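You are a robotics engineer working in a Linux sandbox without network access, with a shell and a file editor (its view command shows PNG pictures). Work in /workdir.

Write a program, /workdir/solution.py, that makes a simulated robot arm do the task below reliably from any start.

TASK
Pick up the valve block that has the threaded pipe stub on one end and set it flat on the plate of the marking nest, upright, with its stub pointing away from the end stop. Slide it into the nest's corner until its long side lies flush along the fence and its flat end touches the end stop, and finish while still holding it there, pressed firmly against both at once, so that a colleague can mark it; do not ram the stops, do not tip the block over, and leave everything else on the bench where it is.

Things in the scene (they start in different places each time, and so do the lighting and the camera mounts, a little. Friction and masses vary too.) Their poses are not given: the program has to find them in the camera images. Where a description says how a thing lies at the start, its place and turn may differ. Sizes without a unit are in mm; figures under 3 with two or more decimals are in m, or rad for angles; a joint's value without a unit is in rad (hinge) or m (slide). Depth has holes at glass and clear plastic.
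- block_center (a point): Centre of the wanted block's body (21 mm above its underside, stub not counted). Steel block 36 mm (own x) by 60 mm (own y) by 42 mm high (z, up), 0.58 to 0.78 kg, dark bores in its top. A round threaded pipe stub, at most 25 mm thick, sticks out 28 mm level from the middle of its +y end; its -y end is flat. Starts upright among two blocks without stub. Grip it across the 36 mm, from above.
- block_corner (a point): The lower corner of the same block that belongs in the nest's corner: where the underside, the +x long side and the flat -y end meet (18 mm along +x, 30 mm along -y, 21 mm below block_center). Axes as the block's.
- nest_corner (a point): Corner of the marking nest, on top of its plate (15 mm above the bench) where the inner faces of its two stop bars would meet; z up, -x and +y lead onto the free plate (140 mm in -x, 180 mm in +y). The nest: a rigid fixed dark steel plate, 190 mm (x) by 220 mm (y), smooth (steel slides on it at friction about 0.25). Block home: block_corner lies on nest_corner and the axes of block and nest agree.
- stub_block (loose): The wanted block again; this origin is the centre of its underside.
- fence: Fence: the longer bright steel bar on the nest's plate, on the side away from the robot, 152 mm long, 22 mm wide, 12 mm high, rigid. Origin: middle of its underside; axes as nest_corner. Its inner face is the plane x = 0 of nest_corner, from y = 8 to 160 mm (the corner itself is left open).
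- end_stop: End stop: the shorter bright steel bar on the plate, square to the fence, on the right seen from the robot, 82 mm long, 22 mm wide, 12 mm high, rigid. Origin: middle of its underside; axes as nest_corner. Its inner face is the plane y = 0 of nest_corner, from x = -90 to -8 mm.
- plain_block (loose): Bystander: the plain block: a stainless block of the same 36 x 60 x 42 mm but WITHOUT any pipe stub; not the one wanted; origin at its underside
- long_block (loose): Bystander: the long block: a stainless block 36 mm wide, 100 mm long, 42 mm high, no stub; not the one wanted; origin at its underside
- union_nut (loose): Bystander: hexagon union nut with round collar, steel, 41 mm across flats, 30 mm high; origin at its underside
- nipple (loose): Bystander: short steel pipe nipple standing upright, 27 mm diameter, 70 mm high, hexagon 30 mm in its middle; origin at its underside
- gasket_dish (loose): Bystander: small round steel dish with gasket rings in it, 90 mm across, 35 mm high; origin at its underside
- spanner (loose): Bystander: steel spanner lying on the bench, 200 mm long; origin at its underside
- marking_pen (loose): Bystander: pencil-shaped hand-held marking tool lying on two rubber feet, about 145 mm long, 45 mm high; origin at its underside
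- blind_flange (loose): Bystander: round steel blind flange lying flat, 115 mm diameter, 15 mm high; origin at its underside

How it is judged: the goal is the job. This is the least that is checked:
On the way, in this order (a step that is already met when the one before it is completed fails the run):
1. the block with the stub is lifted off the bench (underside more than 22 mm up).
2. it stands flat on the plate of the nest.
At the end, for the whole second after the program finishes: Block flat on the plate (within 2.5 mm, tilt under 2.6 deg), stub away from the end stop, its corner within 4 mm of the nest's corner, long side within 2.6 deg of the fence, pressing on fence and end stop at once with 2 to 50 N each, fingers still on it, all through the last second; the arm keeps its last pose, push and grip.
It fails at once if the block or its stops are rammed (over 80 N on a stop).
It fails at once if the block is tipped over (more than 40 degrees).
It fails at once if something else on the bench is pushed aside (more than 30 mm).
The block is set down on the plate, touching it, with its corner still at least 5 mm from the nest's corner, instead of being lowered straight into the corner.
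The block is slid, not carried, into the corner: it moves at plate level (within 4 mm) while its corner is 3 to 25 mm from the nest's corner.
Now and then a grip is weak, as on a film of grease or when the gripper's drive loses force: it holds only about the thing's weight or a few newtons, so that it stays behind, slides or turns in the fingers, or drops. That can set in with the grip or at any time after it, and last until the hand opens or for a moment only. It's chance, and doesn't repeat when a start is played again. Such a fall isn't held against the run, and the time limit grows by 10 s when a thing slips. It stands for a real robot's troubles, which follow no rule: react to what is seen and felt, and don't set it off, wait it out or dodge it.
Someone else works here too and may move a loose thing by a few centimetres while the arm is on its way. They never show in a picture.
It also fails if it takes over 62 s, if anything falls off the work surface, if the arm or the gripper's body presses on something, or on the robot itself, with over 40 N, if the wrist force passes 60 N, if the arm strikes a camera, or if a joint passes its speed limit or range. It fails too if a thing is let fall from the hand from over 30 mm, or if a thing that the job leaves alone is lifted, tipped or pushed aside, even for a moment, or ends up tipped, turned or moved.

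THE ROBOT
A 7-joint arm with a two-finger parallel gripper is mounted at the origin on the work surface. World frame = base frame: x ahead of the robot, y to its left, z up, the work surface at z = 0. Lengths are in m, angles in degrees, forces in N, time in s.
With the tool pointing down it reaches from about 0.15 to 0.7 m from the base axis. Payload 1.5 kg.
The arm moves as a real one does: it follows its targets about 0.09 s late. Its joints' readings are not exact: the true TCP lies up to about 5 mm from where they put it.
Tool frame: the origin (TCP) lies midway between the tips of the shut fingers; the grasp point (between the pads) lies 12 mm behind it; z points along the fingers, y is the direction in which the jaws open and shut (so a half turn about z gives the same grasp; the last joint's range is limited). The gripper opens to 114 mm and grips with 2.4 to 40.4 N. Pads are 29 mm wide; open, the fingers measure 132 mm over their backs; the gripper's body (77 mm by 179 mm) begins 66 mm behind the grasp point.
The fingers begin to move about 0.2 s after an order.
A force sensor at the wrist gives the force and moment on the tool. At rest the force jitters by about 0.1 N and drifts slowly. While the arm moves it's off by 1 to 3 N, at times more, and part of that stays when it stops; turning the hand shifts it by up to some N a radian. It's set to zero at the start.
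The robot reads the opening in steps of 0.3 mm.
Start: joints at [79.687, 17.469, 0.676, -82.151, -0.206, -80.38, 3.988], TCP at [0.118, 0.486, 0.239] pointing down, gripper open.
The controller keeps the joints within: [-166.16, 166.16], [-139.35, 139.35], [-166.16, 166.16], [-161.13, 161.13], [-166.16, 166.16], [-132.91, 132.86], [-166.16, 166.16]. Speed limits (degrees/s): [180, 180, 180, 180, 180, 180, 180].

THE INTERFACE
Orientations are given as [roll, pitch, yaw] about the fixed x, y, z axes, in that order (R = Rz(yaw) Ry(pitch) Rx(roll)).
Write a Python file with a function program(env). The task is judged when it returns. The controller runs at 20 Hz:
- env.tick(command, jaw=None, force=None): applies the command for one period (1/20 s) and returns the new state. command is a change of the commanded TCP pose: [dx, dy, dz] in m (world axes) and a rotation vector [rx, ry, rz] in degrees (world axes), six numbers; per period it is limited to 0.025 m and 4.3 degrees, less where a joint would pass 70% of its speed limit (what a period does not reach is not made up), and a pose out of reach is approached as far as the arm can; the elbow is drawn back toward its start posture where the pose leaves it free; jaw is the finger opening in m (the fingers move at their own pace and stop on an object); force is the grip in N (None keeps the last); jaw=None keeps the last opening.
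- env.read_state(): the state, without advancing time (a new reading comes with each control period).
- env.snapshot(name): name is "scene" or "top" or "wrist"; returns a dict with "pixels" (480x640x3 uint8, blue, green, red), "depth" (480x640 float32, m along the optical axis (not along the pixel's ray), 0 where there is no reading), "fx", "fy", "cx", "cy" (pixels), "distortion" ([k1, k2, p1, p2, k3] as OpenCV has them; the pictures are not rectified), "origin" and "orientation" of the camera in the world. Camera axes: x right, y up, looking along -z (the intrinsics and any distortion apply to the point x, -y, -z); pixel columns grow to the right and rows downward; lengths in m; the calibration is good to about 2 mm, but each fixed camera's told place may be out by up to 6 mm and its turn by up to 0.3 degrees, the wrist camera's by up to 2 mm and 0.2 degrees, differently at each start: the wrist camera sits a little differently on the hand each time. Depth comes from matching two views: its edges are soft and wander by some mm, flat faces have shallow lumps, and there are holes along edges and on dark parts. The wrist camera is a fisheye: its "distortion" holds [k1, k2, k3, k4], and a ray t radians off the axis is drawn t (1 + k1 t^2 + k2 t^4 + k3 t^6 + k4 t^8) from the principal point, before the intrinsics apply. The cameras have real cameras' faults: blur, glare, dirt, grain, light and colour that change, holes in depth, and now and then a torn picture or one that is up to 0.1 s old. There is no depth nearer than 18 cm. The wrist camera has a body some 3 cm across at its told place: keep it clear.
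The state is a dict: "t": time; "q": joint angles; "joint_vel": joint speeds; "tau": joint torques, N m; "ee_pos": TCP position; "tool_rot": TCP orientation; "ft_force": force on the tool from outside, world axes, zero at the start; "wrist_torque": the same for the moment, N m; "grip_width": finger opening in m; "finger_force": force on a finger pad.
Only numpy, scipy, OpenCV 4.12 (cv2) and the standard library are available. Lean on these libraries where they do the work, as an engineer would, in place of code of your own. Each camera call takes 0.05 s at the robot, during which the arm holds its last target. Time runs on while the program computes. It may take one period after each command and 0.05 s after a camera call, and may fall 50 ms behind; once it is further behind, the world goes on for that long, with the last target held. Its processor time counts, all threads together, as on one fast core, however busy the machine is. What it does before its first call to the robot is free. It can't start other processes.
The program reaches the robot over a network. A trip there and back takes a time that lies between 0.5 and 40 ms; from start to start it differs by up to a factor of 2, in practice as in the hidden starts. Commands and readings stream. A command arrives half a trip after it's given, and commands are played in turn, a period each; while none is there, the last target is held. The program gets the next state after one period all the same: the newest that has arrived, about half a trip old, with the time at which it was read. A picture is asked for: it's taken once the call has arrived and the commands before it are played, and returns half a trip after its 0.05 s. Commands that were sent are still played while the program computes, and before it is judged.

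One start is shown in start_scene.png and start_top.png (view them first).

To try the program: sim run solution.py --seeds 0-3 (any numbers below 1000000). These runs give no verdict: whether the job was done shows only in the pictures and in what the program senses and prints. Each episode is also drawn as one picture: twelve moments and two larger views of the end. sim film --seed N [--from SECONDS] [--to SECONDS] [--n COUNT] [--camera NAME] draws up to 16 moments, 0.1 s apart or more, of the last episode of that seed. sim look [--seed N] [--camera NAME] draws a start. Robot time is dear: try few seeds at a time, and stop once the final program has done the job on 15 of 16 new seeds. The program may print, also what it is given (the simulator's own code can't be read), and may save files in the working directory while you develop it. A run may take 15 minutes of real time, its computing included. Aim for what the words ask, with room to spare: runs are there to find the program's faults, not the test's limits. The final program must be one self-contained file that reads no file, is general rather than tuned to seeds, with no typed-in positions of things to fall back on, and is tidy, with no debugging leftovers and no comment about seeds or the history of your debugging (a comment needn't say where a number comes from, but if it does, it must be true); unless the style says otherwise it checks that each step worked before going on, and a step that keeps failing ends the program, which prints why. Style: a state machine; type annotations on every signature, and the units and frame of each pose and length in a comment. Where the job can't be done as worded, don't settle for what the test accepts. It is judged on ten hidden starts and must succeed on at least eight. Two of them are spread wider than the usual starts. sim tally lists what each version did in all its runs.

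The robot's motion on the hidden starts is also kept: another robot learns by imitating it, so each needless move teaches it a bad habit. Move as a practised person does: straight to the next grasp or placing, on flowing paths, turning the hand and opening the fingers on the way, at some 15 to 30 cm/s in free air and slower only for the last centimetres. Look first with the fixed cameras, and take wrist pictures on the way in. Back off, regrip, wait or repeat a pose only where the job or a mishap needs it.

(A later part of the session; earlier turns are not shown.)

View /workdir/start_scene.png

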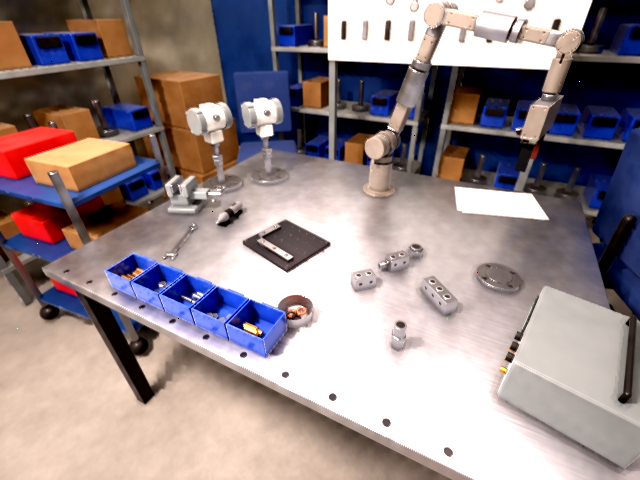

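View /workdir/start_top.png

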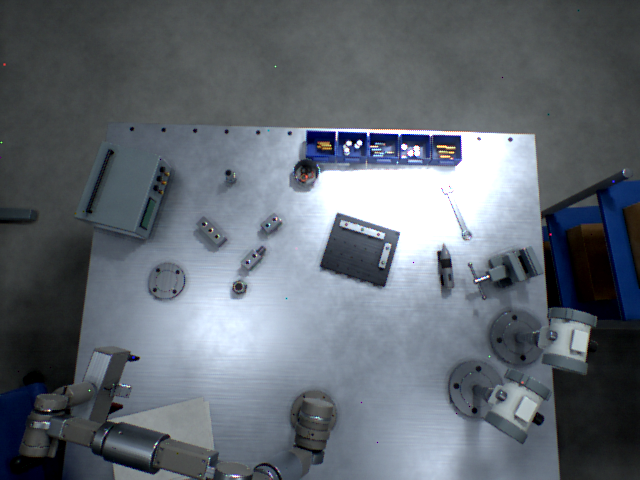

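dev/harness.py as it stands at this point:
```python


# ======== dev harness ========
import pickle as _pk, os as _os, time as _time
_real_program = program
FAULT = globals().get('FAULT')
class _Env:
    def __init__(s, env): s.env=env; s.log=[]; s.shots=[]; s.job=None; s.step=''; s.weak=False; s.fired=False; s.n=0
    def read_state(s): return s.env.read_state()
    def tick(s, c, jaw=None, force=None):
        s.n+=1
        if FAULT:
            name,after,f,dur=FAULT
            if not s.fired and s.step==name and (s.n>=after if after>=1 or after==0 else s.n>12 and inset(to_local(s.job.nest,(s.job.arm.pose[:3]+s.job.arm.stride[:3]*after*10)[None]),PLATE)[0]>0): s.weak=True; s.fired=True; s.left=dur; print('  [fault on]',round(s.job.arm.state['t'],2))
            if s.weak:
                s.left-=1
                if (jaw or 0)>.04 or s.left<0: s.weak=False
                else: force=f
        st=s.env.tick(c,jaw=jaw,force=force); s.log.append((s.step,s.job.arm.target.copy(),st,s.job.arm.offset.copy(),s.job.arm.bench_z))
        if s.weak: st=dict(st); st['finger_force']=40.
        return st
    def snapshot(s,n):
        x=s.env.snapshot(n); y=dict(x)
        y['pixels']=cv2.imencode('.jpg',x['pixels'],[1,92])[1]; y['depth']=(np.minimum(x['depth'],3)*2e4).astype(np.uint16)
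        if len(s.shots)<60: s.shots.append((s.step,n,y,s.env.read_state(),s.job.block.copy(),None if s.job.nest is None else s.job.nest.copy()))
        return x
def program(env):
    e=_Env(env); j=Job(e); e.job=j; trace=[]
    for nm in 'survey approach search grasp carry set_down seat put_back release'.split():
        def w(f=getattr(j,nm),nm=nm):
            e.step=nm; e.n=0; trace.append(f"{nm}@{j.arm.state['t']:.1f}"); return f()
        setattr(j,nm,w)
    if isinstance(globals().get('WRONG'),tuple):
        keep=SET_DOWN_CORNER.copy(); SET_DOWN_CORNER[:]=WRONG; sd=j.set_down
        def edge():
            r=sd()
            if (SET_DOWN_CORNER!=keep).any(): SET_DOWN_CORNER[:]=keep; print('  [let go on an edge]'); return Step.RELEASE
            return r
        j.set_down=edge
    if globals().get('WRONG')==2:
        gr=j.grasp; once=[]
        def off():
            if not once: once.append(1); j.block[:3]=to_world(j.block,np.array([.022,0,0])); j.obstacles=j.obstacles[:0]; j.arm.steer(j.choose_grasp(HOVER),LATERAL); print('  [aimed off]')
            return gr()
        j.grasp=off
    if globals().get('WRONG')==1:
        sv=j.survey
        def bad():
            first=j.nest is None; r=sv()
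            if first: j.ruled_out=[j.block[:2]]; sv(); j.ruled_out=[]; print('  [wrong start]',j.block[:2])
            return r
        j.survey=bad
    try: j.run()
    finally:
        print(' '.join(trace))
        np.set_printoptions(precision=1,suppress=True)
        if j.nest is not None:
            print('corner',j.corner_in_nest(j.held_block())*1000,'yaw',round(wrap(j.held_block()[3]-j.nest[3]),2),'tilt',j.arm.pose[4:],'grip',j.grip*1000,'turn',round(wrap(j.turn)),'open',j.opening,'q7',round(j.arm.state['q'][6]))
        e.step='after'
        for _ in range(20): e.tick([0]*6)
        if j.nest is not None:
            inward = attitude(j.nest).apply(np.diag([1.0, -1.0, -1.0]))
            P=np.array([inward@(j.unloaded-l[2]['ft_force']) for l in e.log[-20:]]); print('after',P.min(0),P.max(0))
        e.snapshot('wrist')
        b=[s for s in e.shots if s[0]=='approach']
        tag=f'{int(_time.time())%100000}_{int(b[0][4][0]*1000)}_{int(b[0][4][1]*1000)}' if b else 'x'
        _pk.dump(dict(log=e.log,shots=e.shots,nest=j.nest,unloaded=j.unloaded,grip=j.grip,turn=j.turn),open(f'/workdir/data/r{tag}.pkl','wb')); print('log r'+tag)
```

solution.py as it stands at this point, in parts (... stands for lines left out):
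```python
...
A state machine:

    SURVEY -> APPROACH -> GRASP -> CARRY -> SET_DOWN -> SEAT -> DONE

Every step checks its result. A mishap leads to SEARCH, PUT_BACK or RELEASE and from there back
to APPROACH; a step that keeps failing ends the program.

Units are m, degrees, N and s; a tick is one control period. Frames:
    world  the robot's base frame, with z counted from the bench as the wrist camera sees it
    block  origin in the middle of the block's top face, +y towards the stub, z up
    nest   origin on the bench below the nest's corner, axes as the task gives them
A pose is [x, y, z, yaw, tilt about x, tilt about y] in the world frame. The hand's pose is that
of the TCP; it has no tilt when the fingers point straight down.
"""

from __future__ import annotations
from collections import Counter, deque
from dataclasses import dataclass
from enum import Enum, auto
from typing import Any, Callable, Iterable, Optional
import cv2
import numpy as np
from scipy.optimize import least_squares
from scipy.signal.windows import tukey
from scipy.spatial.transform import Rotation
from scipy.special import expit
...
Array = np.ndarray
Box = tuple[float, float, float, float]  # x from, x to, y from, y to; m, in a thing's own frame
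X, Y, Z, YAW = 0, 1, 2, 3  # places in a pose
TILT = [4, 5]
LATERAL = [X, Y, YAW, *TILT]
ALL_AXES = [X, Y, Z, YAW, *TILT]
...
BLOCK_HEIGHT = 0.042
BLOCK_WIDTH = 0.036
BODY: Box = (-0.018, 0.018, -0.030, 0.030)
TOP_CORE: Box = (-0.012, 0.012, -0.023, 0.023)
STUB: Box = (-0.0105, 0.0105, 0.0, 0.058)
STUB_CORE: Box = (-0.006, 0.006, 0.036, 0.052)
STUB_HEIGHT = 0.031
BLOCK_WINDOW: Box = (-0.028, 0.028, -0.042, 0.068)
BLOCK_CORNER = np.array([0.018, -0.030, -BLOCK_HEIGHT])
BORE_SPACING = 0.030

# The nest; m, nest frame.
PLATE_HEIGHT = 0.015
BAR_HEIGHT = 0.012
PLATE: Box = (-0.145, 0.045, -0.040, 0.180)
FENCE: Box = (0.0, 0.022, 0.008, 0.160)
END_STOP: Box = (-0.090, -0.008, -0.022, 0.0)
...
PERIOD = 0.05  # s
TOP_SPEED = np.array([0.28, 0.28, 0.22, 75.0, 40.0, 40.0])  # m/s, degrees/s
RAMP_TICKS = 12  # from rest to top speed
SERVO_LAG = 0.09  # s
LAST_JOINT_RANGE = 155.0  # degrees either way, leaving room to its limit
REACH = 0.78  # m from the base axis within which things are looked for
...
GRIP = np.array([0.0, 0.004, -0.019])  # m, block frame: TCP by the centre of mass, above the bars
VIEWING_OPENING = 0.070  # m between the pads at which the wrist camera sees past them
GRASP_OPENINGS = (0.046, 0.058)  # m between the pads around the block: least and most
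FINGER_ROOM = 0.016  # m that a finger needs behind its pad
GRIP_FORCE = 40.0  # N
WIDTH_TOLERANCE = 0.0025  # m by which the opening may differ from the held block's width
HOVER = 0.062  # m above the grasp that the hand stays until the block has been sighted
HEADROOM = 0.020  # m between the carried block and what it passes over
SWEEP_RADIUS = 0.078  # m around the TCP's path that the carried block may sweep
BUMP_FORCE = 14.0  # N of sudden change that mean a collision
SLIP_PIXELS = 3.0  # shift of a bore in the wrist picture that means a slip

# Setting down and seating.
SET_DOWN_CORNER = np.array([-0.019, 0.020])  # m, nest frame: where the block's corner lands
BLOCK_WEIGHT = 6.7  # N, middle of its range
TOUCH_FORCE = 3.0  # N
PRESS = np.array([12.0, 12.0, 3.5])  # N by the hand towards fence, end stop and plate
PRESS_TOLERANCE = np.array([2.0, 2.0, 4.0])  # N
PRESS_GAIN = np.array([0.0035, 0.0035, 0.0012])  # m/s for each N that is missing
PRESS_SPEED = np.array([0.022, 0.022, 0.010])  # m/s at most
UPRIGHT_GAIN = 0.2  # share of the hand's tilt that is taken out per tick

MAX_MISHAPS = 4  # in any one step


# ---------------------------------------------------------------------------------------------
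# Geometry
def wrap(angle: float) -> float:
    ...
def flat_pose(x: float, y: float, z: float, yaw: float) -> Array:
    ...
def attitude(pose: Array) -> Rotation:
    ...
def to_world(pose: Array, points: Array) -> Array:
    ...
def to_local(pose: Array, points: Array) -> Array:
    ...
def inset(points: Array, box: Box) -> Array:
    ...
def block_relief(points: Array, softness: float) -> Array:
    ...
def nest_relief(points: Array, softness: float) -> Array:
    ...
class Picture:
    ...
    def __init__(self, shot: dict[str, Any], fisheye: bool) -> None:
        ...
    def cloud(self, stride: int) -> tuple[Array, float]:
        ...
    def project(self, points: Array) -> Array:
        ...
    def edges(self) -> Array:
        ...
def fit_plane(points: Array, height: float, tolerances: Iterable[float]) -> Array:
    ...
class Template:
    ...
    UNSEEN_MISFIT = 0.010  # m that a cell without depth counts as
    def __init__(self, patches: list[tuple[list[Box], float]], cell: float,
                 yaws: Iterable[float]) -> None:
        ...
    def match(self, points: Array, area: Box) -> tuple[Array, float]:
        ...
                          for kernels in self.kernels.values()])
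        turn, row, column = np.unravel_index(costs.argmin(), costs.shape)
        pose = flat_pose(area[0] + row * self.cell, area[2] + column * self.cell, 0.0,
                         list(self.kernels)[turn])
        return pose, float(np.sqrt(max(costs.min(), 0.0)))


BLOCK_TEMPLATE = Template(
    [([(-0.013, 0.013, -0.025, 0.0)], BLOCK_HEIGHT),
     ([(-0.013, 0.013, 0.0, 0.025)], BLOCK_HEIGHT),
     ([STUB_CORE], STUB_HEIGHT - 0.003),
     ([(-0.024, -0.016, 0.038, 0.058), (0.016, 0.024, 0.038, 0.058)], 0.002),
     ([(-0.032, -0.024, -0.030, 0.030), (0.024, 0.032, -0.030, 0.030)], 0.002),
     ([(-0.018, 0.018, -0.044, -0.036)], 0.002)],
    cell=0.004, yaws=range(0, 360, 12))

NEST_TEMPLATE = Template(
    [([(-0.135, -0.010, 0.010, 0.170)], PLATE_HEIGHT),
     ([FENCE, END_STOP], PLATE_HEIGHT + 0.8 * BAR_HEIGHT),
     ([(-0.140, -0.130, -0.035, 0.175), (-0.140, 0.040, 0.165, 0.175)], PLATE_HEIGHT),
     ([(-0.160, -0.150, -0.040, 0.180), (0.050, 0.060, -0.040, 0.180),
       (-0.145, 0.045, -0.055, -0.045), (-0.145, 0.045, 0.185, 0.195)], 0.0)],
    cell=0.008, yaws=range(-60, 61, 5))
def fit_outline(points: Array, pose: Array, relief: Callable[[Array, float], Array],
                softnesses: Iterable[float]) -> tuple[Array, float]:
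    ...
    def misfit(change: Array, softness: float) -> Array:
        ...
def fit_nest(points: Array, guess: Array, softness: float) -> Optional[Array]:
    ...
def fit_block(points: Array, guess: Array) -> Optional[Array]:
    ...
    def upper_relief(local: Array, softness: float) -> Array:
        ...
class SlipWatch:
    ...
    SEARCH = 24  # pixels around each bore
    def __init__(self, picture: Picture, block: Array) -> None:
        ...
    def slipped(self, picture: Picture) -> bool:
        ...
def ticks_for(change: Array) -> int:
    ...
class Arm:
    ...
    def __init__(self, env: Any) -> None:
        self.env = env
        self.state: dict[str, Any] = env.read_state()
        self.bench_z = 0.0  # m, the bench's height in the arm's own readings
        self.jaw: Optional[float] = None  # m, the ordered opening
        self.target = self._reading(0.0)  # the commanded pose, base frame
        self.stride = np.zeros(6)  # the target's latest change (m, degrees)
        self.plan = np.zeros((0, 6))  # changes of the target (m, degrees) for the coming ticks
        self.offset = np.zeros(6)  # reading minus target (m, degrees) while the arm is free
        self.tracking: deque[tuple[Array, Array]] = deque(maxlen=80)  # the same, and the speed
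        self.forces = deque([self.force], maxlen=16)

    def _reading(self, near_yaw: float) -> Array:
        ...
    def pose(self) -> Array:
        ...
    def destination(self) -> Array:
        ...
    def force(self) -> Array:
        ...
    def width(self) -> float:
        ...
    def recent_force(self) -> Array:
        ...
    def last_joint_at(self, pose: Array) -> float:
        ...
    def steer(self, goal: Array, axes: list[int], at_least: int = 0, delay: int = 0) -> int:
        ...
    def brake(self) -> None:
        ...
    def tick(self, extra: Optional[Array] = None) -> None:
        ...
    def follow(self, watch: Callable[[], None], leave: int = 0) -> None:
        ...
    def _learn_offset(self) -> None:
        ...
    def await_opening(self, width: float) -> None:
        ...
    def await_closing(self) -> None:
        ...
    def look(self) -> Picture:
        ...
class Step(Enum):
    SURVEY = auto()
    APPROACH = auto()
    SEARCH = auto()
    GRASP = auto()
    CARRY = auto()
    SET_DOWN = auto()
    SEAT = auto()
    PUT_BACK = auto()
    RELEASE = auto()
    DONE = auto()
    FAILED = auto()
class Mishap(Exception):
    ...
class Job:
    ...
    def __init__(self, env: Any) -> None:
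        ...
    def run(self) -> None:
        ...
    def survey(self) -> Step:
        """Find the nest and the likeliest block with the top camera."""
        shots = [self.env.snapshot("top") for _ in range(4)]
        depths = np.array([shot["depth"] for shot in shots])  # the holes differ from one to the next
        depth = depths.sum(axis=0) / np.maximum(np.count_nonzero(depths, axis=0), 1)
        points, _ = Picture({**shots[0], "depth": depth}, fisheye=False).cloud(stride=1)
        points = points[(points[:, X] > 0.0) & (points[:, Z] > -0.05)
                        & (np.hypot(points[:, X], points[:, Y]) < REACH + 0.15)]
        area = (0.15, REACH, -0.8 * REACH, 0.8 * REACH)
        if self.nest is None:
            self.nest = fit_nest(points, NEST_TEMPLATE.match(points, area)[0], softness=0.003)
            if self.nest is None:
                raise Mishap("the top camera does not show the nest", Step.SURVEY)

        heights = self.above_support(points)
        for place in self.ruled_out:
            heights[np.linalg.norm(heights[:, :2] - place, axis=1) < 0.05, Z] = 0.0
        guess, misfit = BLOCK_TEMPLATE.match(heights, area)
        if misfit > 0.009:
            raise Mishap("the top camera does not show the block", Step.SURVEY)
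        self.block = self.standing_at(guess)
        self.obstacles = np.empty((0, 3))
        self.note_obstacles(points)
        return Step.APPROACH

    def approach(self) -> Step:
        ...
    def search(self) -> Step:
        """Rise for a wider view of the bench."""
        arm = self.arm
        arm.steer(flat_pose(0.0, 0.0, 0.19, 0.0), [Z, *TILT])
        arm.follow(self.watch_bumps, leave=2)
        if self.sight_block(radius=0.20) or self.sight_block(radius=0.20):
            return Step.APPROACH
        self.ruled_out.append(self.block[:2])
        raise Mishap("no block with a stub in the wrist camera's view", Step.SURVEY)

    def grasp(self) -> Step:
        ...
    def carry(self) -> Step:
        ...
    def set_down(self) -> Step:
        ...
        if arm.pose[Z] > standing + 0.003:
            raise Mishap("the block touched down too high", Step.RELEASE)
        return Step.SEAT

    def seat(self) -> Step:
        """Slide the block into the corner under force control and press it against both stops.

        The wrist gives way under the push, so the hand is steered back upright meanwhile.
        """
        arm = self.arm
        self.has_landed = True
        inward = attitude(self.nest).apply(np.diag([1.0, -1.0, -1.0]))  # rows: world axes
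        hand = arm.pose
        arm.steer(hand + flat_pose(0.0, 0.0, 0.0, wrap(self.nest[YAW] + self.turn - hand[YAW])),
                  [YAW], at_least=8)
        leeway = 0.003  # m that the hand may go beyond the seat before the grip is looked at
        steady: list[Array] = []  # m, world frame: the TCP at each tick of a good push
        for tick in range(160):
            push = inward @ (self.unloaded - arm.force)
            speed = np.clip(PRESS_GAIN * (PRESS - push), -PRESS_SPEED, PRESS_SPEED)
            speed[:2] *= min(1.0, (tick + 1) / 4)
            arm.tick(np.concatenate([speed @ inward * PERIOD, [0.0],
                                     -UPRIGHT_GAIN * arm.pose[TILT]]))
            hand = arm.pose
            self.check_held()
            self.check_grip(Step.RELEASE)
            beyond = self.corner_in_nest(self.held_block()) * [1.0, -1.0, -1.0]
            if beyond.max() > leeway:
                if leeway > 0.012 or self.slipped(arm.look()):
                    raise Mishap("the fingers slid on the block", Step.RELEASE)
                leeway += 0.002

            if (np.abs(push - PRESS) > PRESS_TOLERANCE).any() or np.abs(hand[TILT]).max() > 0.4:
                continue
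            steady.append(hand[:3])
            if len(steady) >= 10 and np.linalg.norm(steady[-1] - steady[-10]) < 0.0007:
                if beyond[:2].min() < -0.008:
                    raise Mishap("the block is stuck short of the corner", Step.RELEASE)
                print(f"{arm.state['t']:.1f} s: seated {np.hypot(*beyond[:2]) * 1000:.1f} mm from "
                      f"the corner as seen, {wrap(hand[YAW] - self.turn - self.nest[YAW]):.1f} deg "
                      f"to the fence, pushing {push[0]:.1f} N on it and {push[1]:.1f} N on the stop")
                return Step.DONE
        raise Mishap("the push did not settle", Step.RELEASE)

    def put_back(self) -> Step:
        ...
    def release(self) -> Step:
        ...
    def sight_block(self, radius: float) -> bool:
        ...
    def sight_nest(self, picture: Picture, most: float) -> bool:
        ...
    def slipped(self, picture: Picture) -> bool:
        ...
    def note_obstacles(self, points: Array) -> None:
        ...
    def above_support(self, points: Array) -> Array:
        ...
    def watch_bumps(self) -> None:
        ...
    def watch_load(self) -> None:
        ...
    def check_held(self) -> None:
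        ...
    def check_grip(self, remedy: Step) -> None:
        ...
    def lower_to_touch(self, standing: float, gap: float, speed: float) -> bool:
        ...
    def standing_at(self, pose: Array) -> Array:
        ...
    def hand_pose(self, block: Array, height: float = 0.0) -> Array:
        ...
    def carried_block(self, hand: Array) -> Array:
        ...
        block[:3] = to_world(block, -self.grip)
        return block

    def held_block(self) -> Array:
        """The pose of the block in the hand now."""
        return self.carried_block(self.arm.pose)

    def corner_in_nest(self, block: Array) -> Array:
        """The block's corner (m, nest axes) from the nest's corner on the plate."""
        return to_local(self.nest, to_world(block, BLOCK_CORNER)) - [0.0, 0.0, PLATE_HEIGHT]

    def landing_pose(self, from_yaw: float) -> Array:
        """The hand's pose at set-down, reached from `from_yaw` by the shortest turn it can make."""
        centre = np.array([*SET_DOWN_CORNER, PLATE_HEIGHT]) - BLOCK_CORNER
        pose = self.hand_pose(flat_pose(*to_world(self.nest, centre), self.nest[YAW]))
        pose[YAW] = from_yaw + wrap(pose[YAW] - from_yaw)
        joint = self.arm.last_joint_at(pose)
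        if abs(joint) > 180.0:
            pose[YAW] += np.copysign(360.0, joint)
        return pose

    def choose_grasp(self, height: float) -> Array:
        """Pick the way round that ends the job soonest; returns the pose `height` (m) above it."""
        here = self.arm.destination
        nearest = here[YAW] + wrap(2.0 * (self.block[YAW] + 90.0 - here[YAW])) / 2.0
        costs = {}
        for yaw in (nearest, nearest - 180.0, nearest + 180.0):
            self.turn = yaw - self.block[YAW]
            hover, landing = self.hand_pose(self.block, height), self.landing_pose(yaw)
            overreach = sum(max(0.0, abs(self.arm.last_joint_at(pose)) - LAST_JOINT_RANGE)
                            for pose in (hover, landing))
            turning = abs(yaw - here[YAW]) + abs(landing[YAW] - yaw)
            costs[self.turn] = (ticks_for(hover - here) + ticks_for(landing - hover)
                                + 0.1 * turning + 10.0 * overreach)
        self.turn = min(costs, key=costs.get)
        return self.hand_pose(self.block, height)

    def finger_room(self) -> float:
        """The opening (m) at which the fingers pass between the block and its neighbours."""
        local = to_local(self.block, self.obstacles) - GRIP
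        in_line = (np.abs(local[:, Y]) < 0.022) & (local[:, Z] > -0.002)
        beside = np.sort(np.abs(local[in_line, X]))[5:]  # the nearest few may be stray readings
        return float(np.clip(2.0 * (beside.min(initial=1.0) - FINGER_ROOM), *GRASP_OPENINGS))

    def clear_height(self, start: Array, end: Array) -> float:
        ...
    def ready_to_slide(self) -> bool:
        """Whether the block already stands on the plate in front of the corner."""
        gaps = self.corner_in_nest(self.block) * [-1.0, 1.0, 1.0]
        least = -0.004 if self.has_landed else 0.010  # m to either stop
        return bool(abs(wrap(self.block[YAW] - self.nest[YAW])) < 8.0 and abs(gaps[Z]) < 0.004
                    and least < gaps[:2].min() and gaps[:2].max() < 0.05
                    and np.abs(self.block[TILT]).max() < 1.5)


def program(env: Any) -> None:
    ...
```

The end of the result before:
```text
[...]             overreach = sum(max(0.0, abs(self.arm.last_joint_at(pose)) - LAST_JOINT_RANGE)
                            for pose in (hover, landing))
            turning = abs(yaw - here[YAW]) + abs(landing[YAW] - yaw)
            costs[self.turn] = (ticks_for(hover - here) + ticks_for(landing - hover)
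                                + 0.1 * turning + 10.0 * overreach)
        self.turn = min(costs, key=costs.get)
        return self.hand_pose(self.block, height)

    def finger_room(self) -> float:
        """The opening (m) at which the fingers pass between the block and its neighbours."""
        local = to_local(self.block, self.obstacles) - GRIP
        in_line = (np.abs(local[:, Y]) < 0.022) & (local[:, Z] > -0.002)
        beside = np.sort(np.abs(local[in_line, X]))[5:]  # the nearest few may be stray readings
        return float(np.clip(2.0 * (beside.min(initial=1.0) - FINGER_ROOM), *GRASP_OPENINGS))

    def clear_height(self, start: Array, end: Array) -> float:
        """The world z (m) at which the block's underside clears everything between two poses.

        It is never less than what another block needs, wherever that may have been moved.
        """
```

```bash
cd /workdir; python3 - <<'E'
s=open('solution.py').read()
def rep(a,b,n=1):
    global s
    assert s.count(a)==n,(s.count(a),a)
    s=s.replace(a,b)
def between(a,b,new):
    global s
    i=s.index(a);j=s.index(b,i);s=s[:i]+new+s[j:]
rep("[-0.019, 0.020]","[-0.026, 0.030]")
rep("""PRESS_SPEED = np.array([0.022, 0.022, 0.010])  # m/s at most
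""","""PRESS_SPEED = np.array([0.022, 0.022, 0.010])  # m/s at most, near the stops
SLIDE_SPEED = 0.036  # m/s at most towards a stop that is still far
""")
rep("""            speed = np.clip(PRESS_GAIN * (PRESS - push), -PRESS_SPEED, PRESS_SPEED)
            speed[:2] *= min(1.0, (tick + 1) / 4)
""","""            fastest = PRESS_SPEED.copy()
            fastest[:2] = np.interp(-beyond[:2], [0.004, 0.012], [PRESS_SPEED[X], SLIDE_SPEED])
            speed = np.clip(PRESS_GAIN * (PRESS - push), -PRESS_SPEED, fastest)
            speed[:2] *= min(1.0, (tick + 1) / 5)
""")
rep("""            beyond = self.corner_in_nest(self.held_block()) * [1.0, -1.0, -1.0]
""","""            beyond = self.beyond_seat(self.held_block())
""")
rep("""        leeway = 0.003""","""        beyond = self.beyond_seat(self.held_block())
        leeway = 0.003""")
between("    def corner_in_nest","    def landing_pose",'''    def beyond_seat(self, block: Array) -> Array:
        """How far (m) a block at this pose is past the fence, the end stop and the plate's top."""
        corner = to_local(self.nest, to_world(block, BLOCK_CORNER)) - [0.0, 0.0, PLATE_HEIGHT]
        return INWARD @ corner

''')
rep("attitude(self.nest).apply(np.diag([1.0, -1.0, -1.0]))  # rows: world axes","attitude(self.nest).apply(INWARD)  # world axes")
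rep("""BLOCK_WEIGHT =""","""INWARD = np.diag([1.0, -1.0, -1.0])  # nest axes: the ways to fence, end stop and plate
BLOCK_WEIGHT =""")
rep("""self.corner_in_nest(self.block) * [-1.0, 1.0, 1.0]""","""-self.beyond_seat(self.block)""")
rep("-0.004 if self.has_landed else 0.010","-0.004 if self.has_landed else 0.018")
rep("""        in_line = (np.abs(local[:, Y]) < 0.022) & (local[:, Z] > -0.002)
""","""        in_line = (inset(local, (-0.1, 0.1, -0.022, 0.022)) > 0) & (local[:, Z] > -0.002)
        in_line &= np.abs(local[:, X]) > BLOCK_WIDTH / 2 + 0.008
""")
rep("(inset(local, (-0.1, 0.1, -0.022, 0.022)) > 0)","(np.abs(local[:, Y]) < 0.022)")
rep("local = to_local(self.block, self.obstacles) - GRIP\n","local = to_local(self.block, self.obstacles) - GRIP  # m from the TCP, block axes\n")
rep("        costs = {}\n","        costs: dict[float, float] = {}  # ticks, by the turn between block and hand\n")
rep("""Units are m, degrees, N and s; a tick is one control period. Frames:
    world  the robot's base frame, with z counted from the bench as the wrist camera sees it
""","""Every length and distance in this file is in m; the other units are degrees, N and s, and a tick
is one control period. Frames:
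    base   the frame of the robot's own readings and of the cameras' told poses
    world  the base frame with z counted from the bench as the cameras see it
""")
rep("""BLOCK_TEMPLATE = Template(""","""# Patches in m, block frame: both halves of the top, the stub, and the bare ground beside the stub,
# beside the body and behind the flat end.
BLOCK_TEMPLATE = Template(""")
rep("""NEST_TEMPLATE = Template(""","""# Patches in m, nest frame: the free plate, the bars, the plate's free rims and the bench around it.
NEST_TEMPLATE = Template(""")
rep("BORE_SPACING = 0.030\n","BORE_SPACING = 0.030  # between the two bores in the top\n")
rep("-0.030, -BLOCK_HEIGHT])\n","-0.030, -BLOCK_HEIGHT])  # a point of the block frame\n")
rep("0.8 * REACH, 0.8 * REACH)\n","0.8 * REACH, 0.8 * REACH)  # m, world frame\n")
rep("arm.steer(flat_pose(0.0, 0.0, 0.19, 0.0), [Z, *TILT])","arm.steer(flat_pose(0.0, 0.0, SEARCH_HEIGHT, 0.0), [Z, *TILT])")
rep("HEADROOM =","SEARCH_HEIGHT = 0.19  # m, the TCP's world z for a wide wrist picture\nHEADROOM =")
rep("self.forces = deque([self.force], maxlen=16)","self.forces = deque([self.force], maxlen=16)  # N, world axes: the latest readings")
rep("""        \"\"\"Stop if the gripper's drive has lost its force.\"\"\"""","""        \"\"\"Stop if the gripper's drive has lost its force or given way.\"\"\"""")
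rep('''so the hand is steered back upright meanwhile.
''','''so the hand is steered back upright meanwhile. A hand
        that travels on past the block's seat shows that the fingers are sliding.
''')
rep("""        depths = np.array([shot["depth"] for shot in shots])  # the holes differ from one to the next
""","""        depths = np.array([shot["depth"] for shot in shots])  # m; each has its holes elsewhere
""")
between('''                print(f"{arm.state['t']:.1f} s: seated''',"                return Step.DONE",'''                skew = wrap(hand[YAW] - self.turn - self.nest[YAW])
                print(f"{arm.state['t']:.1f} s: seated, as seen {np.hypot(*beyond[:2]) * 1000:.1f} "
                      f"mm from the corner and {skew:.1f} degrees from the fence, pushing "
                      f"{push[0]:.1f} N towards the fence and {push[1]:.1f} N towards the end stop")
''')
open('solution.py','w').write(s)
h=open('dev/harness.py').read().replace("j.corner_in_nest(","j.beyond_seat(");open('dev/harness.py','w').write(h)
E
awk 'length>100{print FILENAME": "FNR}' solution.py; sed -n 440,610p solution.py; sim run solution.py --seeds 100-103
```

```text
    def steer(self, goal: Array, axes: list[int], at_least: int = 0, delay: int = 0) -> int:
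        """Add a stroke that ends these axes at `goal`; returns the ticks until it is over."""
        change = np.zeros(6)
        change[axes] = (goal - self.destination)[axes]
        ticks = max(ticks_for(change), at_least)
        shares = tukey(ticks + 2, min(1.0, 2.0 * RAMP_TICKS / ticks))[1:-1]
        self.plan = np.pad(self.plan, ((0, max(0, delay + ticks - len(self.plan))), (0, 0)))
        self.plan[delay:delay + ticks] += np.outer(shares / shares.sum(), change)
        return delay + ticks

    def brake(self) -> None:
        """Drop the plan and come to rest smoothly."""
        self.plan = np.outer([0.75, 0.5, 0.25], self.stride)

    def tick(self, extra: Optional[Array] = None) -> None:
        """Play one tick of the plan, plus an `extra` change of pose (m, degrees)."""
        self.stride = self.plan[:1].sum(axis=0) + (0.0 if extra is None else extra)
        target = self.target + self.stride
        turn = (attitude(target) * attitude(self.target).inv()).as_rotvec(degrees=True)
        self.state = self.env.tick([*self.stride[:3], *turn], jaw=self.jaw, force=GRIP_FORCE)
        self.target, self.plan = target, self.plan[1:]
        self.forces.append(self.force)

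    def follow(self, watch: Callable[[], None], leave: int = 0) -> None:
        """Play the plan in free air until `leave` ticks remain, calling `watch` after each."""
        while len(self.plan) > leave:
            self.tick()
            watch()
            self._learn_offset()

    def _learn_offset(self) -> None:
        """Split the tracking error into a lag, which passes, and an offset, which stays."""
        self.tracking.append((self._reading(self.target[YAW]) - self.target, self.stride / PERIOD))
        errors, speeds = np.swapaxes(self.tracking, 0, 1)
        errors = errors + SERVO_LAG * speeds
        spread = (speeds - speeds.mean(axis=0))[:, :3]
        extra_lag = -(spread * errors[:, :3]).sum() / ((spread ** 2).sum() + 0.01)
        self.offset = (errors + extra_lag * speeds).mean(axis=0)

    def await_opening(self, width: float) -> None:
        """Go on for up to 1.5 s until the fingers are `width` (m) apart."""
        for _ in range(30):
            if self.width >= width:
                return
            self.tick()

    def await_closing(self) -> None:
        """Go on for up to 1.5 s until the fingers have stopped."""
        widths = [self.width]
        while len(widths) < 30 and (len(widths) < 5 or widths[-3] - widths[-1] > 0.0005):
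            self.tick()
            widths.append(self.width)

    def look(self) -> Picture:
        """Take a wrist picture and get the arm going again before it is worked on."""
        picture = Picture(self.env.snapshot("wrist"), fisheye=True)
        self.tick()
        return picture


# ---------------------------------------------------------------------------------------------
# The job


class Step(Enum):
    SURVEY = auto()
    APPROACH = auto()
    SEARCH = auto()
    GRASP = auto()
    CARRY = auto()
    SET_DOWN = auto()
    SEAT = auto()
    PUT_BACK = auto()
    RELEASE = auto()
    DONE = auto()
    FAILED = auto()


@dataclass
class Mishap(Exception):
    """A step did not work; `remedy` is the step to go on with."""

    reason: str
    remedy: Step


class Job:
    """The state machine. Each step is a method that returns the next step or raises a Mishap."""

    def __init__(self, env: Any) -> None:
        self.env = env
        self.arm = Arm(env)
        self.nest: Optional[Array] = None  # pose, world frame
        self.block = np.zeros(6)  # pose where the block last stood or was let go, world frame
        self.grip = GRIP  # m, block frame: where the TCP is or is to be
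        self.turn = 0.0  # degrees, the hand's yaw minus the block's
        self.hover = HOVER  # m above the grasp from where to look for the block
        self.doubt = 0.06  # m that the block may be away from where it is thought to be
        self.opening = GRASP_OPENINGS[1]  # m that the fingers have room for beside the block
        self.obstacles = np.empty((0, 3))  # m, world frame: points on everything but the block
        self.ruled_out: list[Array] = []  # m, world frame: places found not to hold the block
        self.slip_watch: Optional[SlipWatch] = None
        self.unloaded = np.zeros(3)  # N, world axes: the reading with nothing on the fingers
        self.has_landed = False  # whether the block has been set down on the plate

    def run(self) -> None:
        """Go through the steps until the block is seated or a step keeps failing."""
        steps: dict[Step, Callable[[], Step]] = {
            Step.SURVEY: self.survey, Step.APPROACH: self.approach, Step.SEARCH: self.search,
            Step.GRASP: self.grasp, Step.CARRY: self.carry, Step.SET_DOWN: self.set_down,
            Step.SEAT: self.seat, Step.PUT_BACK: self.put_back, Step.RELEASE: self.release}
        mishaps: Counter[Step] = Counter()
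        step = Step.SURVEY
        while step in steps:
            try:
                step = steps[step]()
            except Mishap as mishap:
                print(f"{self.arm.state['t']:.1f} s, {step.name}: {mishap.reason}")
                mishaps[step] += 1
                step = mishap.remedy if mishaps[step] <= MAX_MISHAPS else Step.FAILED
                if step is Step.FAILED:
                    print(f"Giving up: {mishap.reason}")

    # Steps

    def survey(self) -> Step:
        """Find the nest and the likeliest block with the top camera."""
        shots = [self.env.snapshot("top") for _ in range(4)]
        depths = np.array([shot["depth"] for shot in shots])  # m; each has its holes elsewhere
        depth = depths.sum(axis=0) / np.maximum(np.count_nonzero(depths, axis=0), 1)
        points, _ = Picture({**shots[0], "depth": depth}, fisheye=False).cloud(stride=1)
        points = points[(points[:, X] > 0.0) & (points[:, Z] > -0.05)
                        & (np.hypot(points[:, X], points[:, Y]) < REACH + 0.15)]
        area = (0.15, REACH, -0.8 * REACH, 0.8 * REACH)  # m, world frame
        if self.nest is None:
            self.nest = fit_nest(points, NEST_TEMPLATE.match(points, area)[0], softness=0.003)
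            if self.nest is None:
                raise Mishap("the top camera does not show the nest", Step.SURVEY)

        heights = self.above_support(points)
        for place in self.ruled_out:
            heights[np.linalg.norm(heights[:, :2] - place, axis=1) < 0.05, Z] = 0.0
        guess, misfit = BLOCK_TEMPLATE.match(heights, area)
        if misfit > 0.009:
            raise Mishap("the top camera does not show the block", Step.SURVEY)
        self.block = self.standing_at(guess)
        self.obstacles = np.empty((0, 3))
        self.note_obstacles(points)
        return Step.APPROACH

    def approach(self) -> Step:
        """Swing over the block, turning and opening on the way, and aim by wrist pictures."""
        arm = self.arm
        arm.jaw = VIEWING_OPENING
        hover = self.choose_grasp(self.hover)
        swing = arm.steer(hover, LATERAL)
        overhang = 10 if hover[Z] < arm.destination[Z] - 0.02 else 2  # ticks of sinking on
        arm.steer(hover, [Z], at_least=swing + overhang)
        if swing > 20:
            arm.follow(self.watch_bumps, leave=overhang + 11)
            if self.sight_block(self.doubt):
                arm.steer(self.choose_grasp(self.hover), ALL_AXES, at_least=9)

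        for leave in (overhang + 2, 3, 3, 3):
            arm.follow(self.watch_bumps, leave)
            arm.await_opening(VIEWING_OPENING - 0.008)
            if not self.sight_block(self.doubt):
                raise Mishap("no block with a stub below the hand", Step.SEARCH)
            hover = self.choose_grasp(self.hover)
            error = np.abs(hover - arm.destination)
            if np.hypot(error[X], error[Y]) < 0.012 and error[YAW:].max() < 10.0:
seed 100: ran (11.58 s, 0.14 s of it while the program computed)
  peaks (forces smoothed over 0.04 s; joint_speed as a share of its limit): {'wrist_N': 21.1, 'joint_speed': 0.27}
  printed:
    10.3 s: seated, as seen 2.4 mm from the corner and 0.3 degrees from the fence, pushing 11.7 N towards the fence and 11.3 N towards the end stop
seed 101: ran (11.73 s, 0.14 s of it while the program computed)
  peaks (forces smoothed over 0.04 s; joint_speed as a share of its limit): {'wrist_N': 21.62, 'joint_speed': 0.3}
  printed:
    10.4 s: seated, as seen 0.8 mm from the corner and -0.1 degrees from the fence, pushing 11.4 N towards the fence and 11.3 N towards the end stop
seed 102: ran (11.57 s, 0.18 s of it while the program computed)
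  peaks (forces smoothed over 0.04 s; joint_speed as a share of its limit): {'wrist_N': 21.2, 'joint_speed': 0.5}; upsets: ['stub_block was moved 26 mm at 2.3 s']
  printed:
    10.3 s: seated, as seen 1.0 mm from the corner and -0.3 degrees from the fence, pushing 10.5 N towards the fence and 11.0 N towards the end stop
seed 103: ran (11.75 s, 0.16 s of it while the program computed)
  peaks (forces smoothed over 0.04 s; joint_speed as a share of its limit): {'wrist_N': 21.71, 'joint_speed': 0.4}; upsets: ['stub_block was moved 18 mm at 2.1 s']
  printed:
    10.4 s: seated, as seen 0.8 mm from the corner and 0.2 degrees from the fence, pushing 11.5 N towards the fence and 11.4 N towards the end stop
seed 100 drawn, picture: /workdir/pics/film_39_100.png
seed 101 drawn, picture: /workdir/pics/film_39_101.png
seed 102 drawn, picture: /workdir/pics/film_39_102.png
seed 103 drawn, picture: /workdir/pics/film_39_103.png
4 run
```

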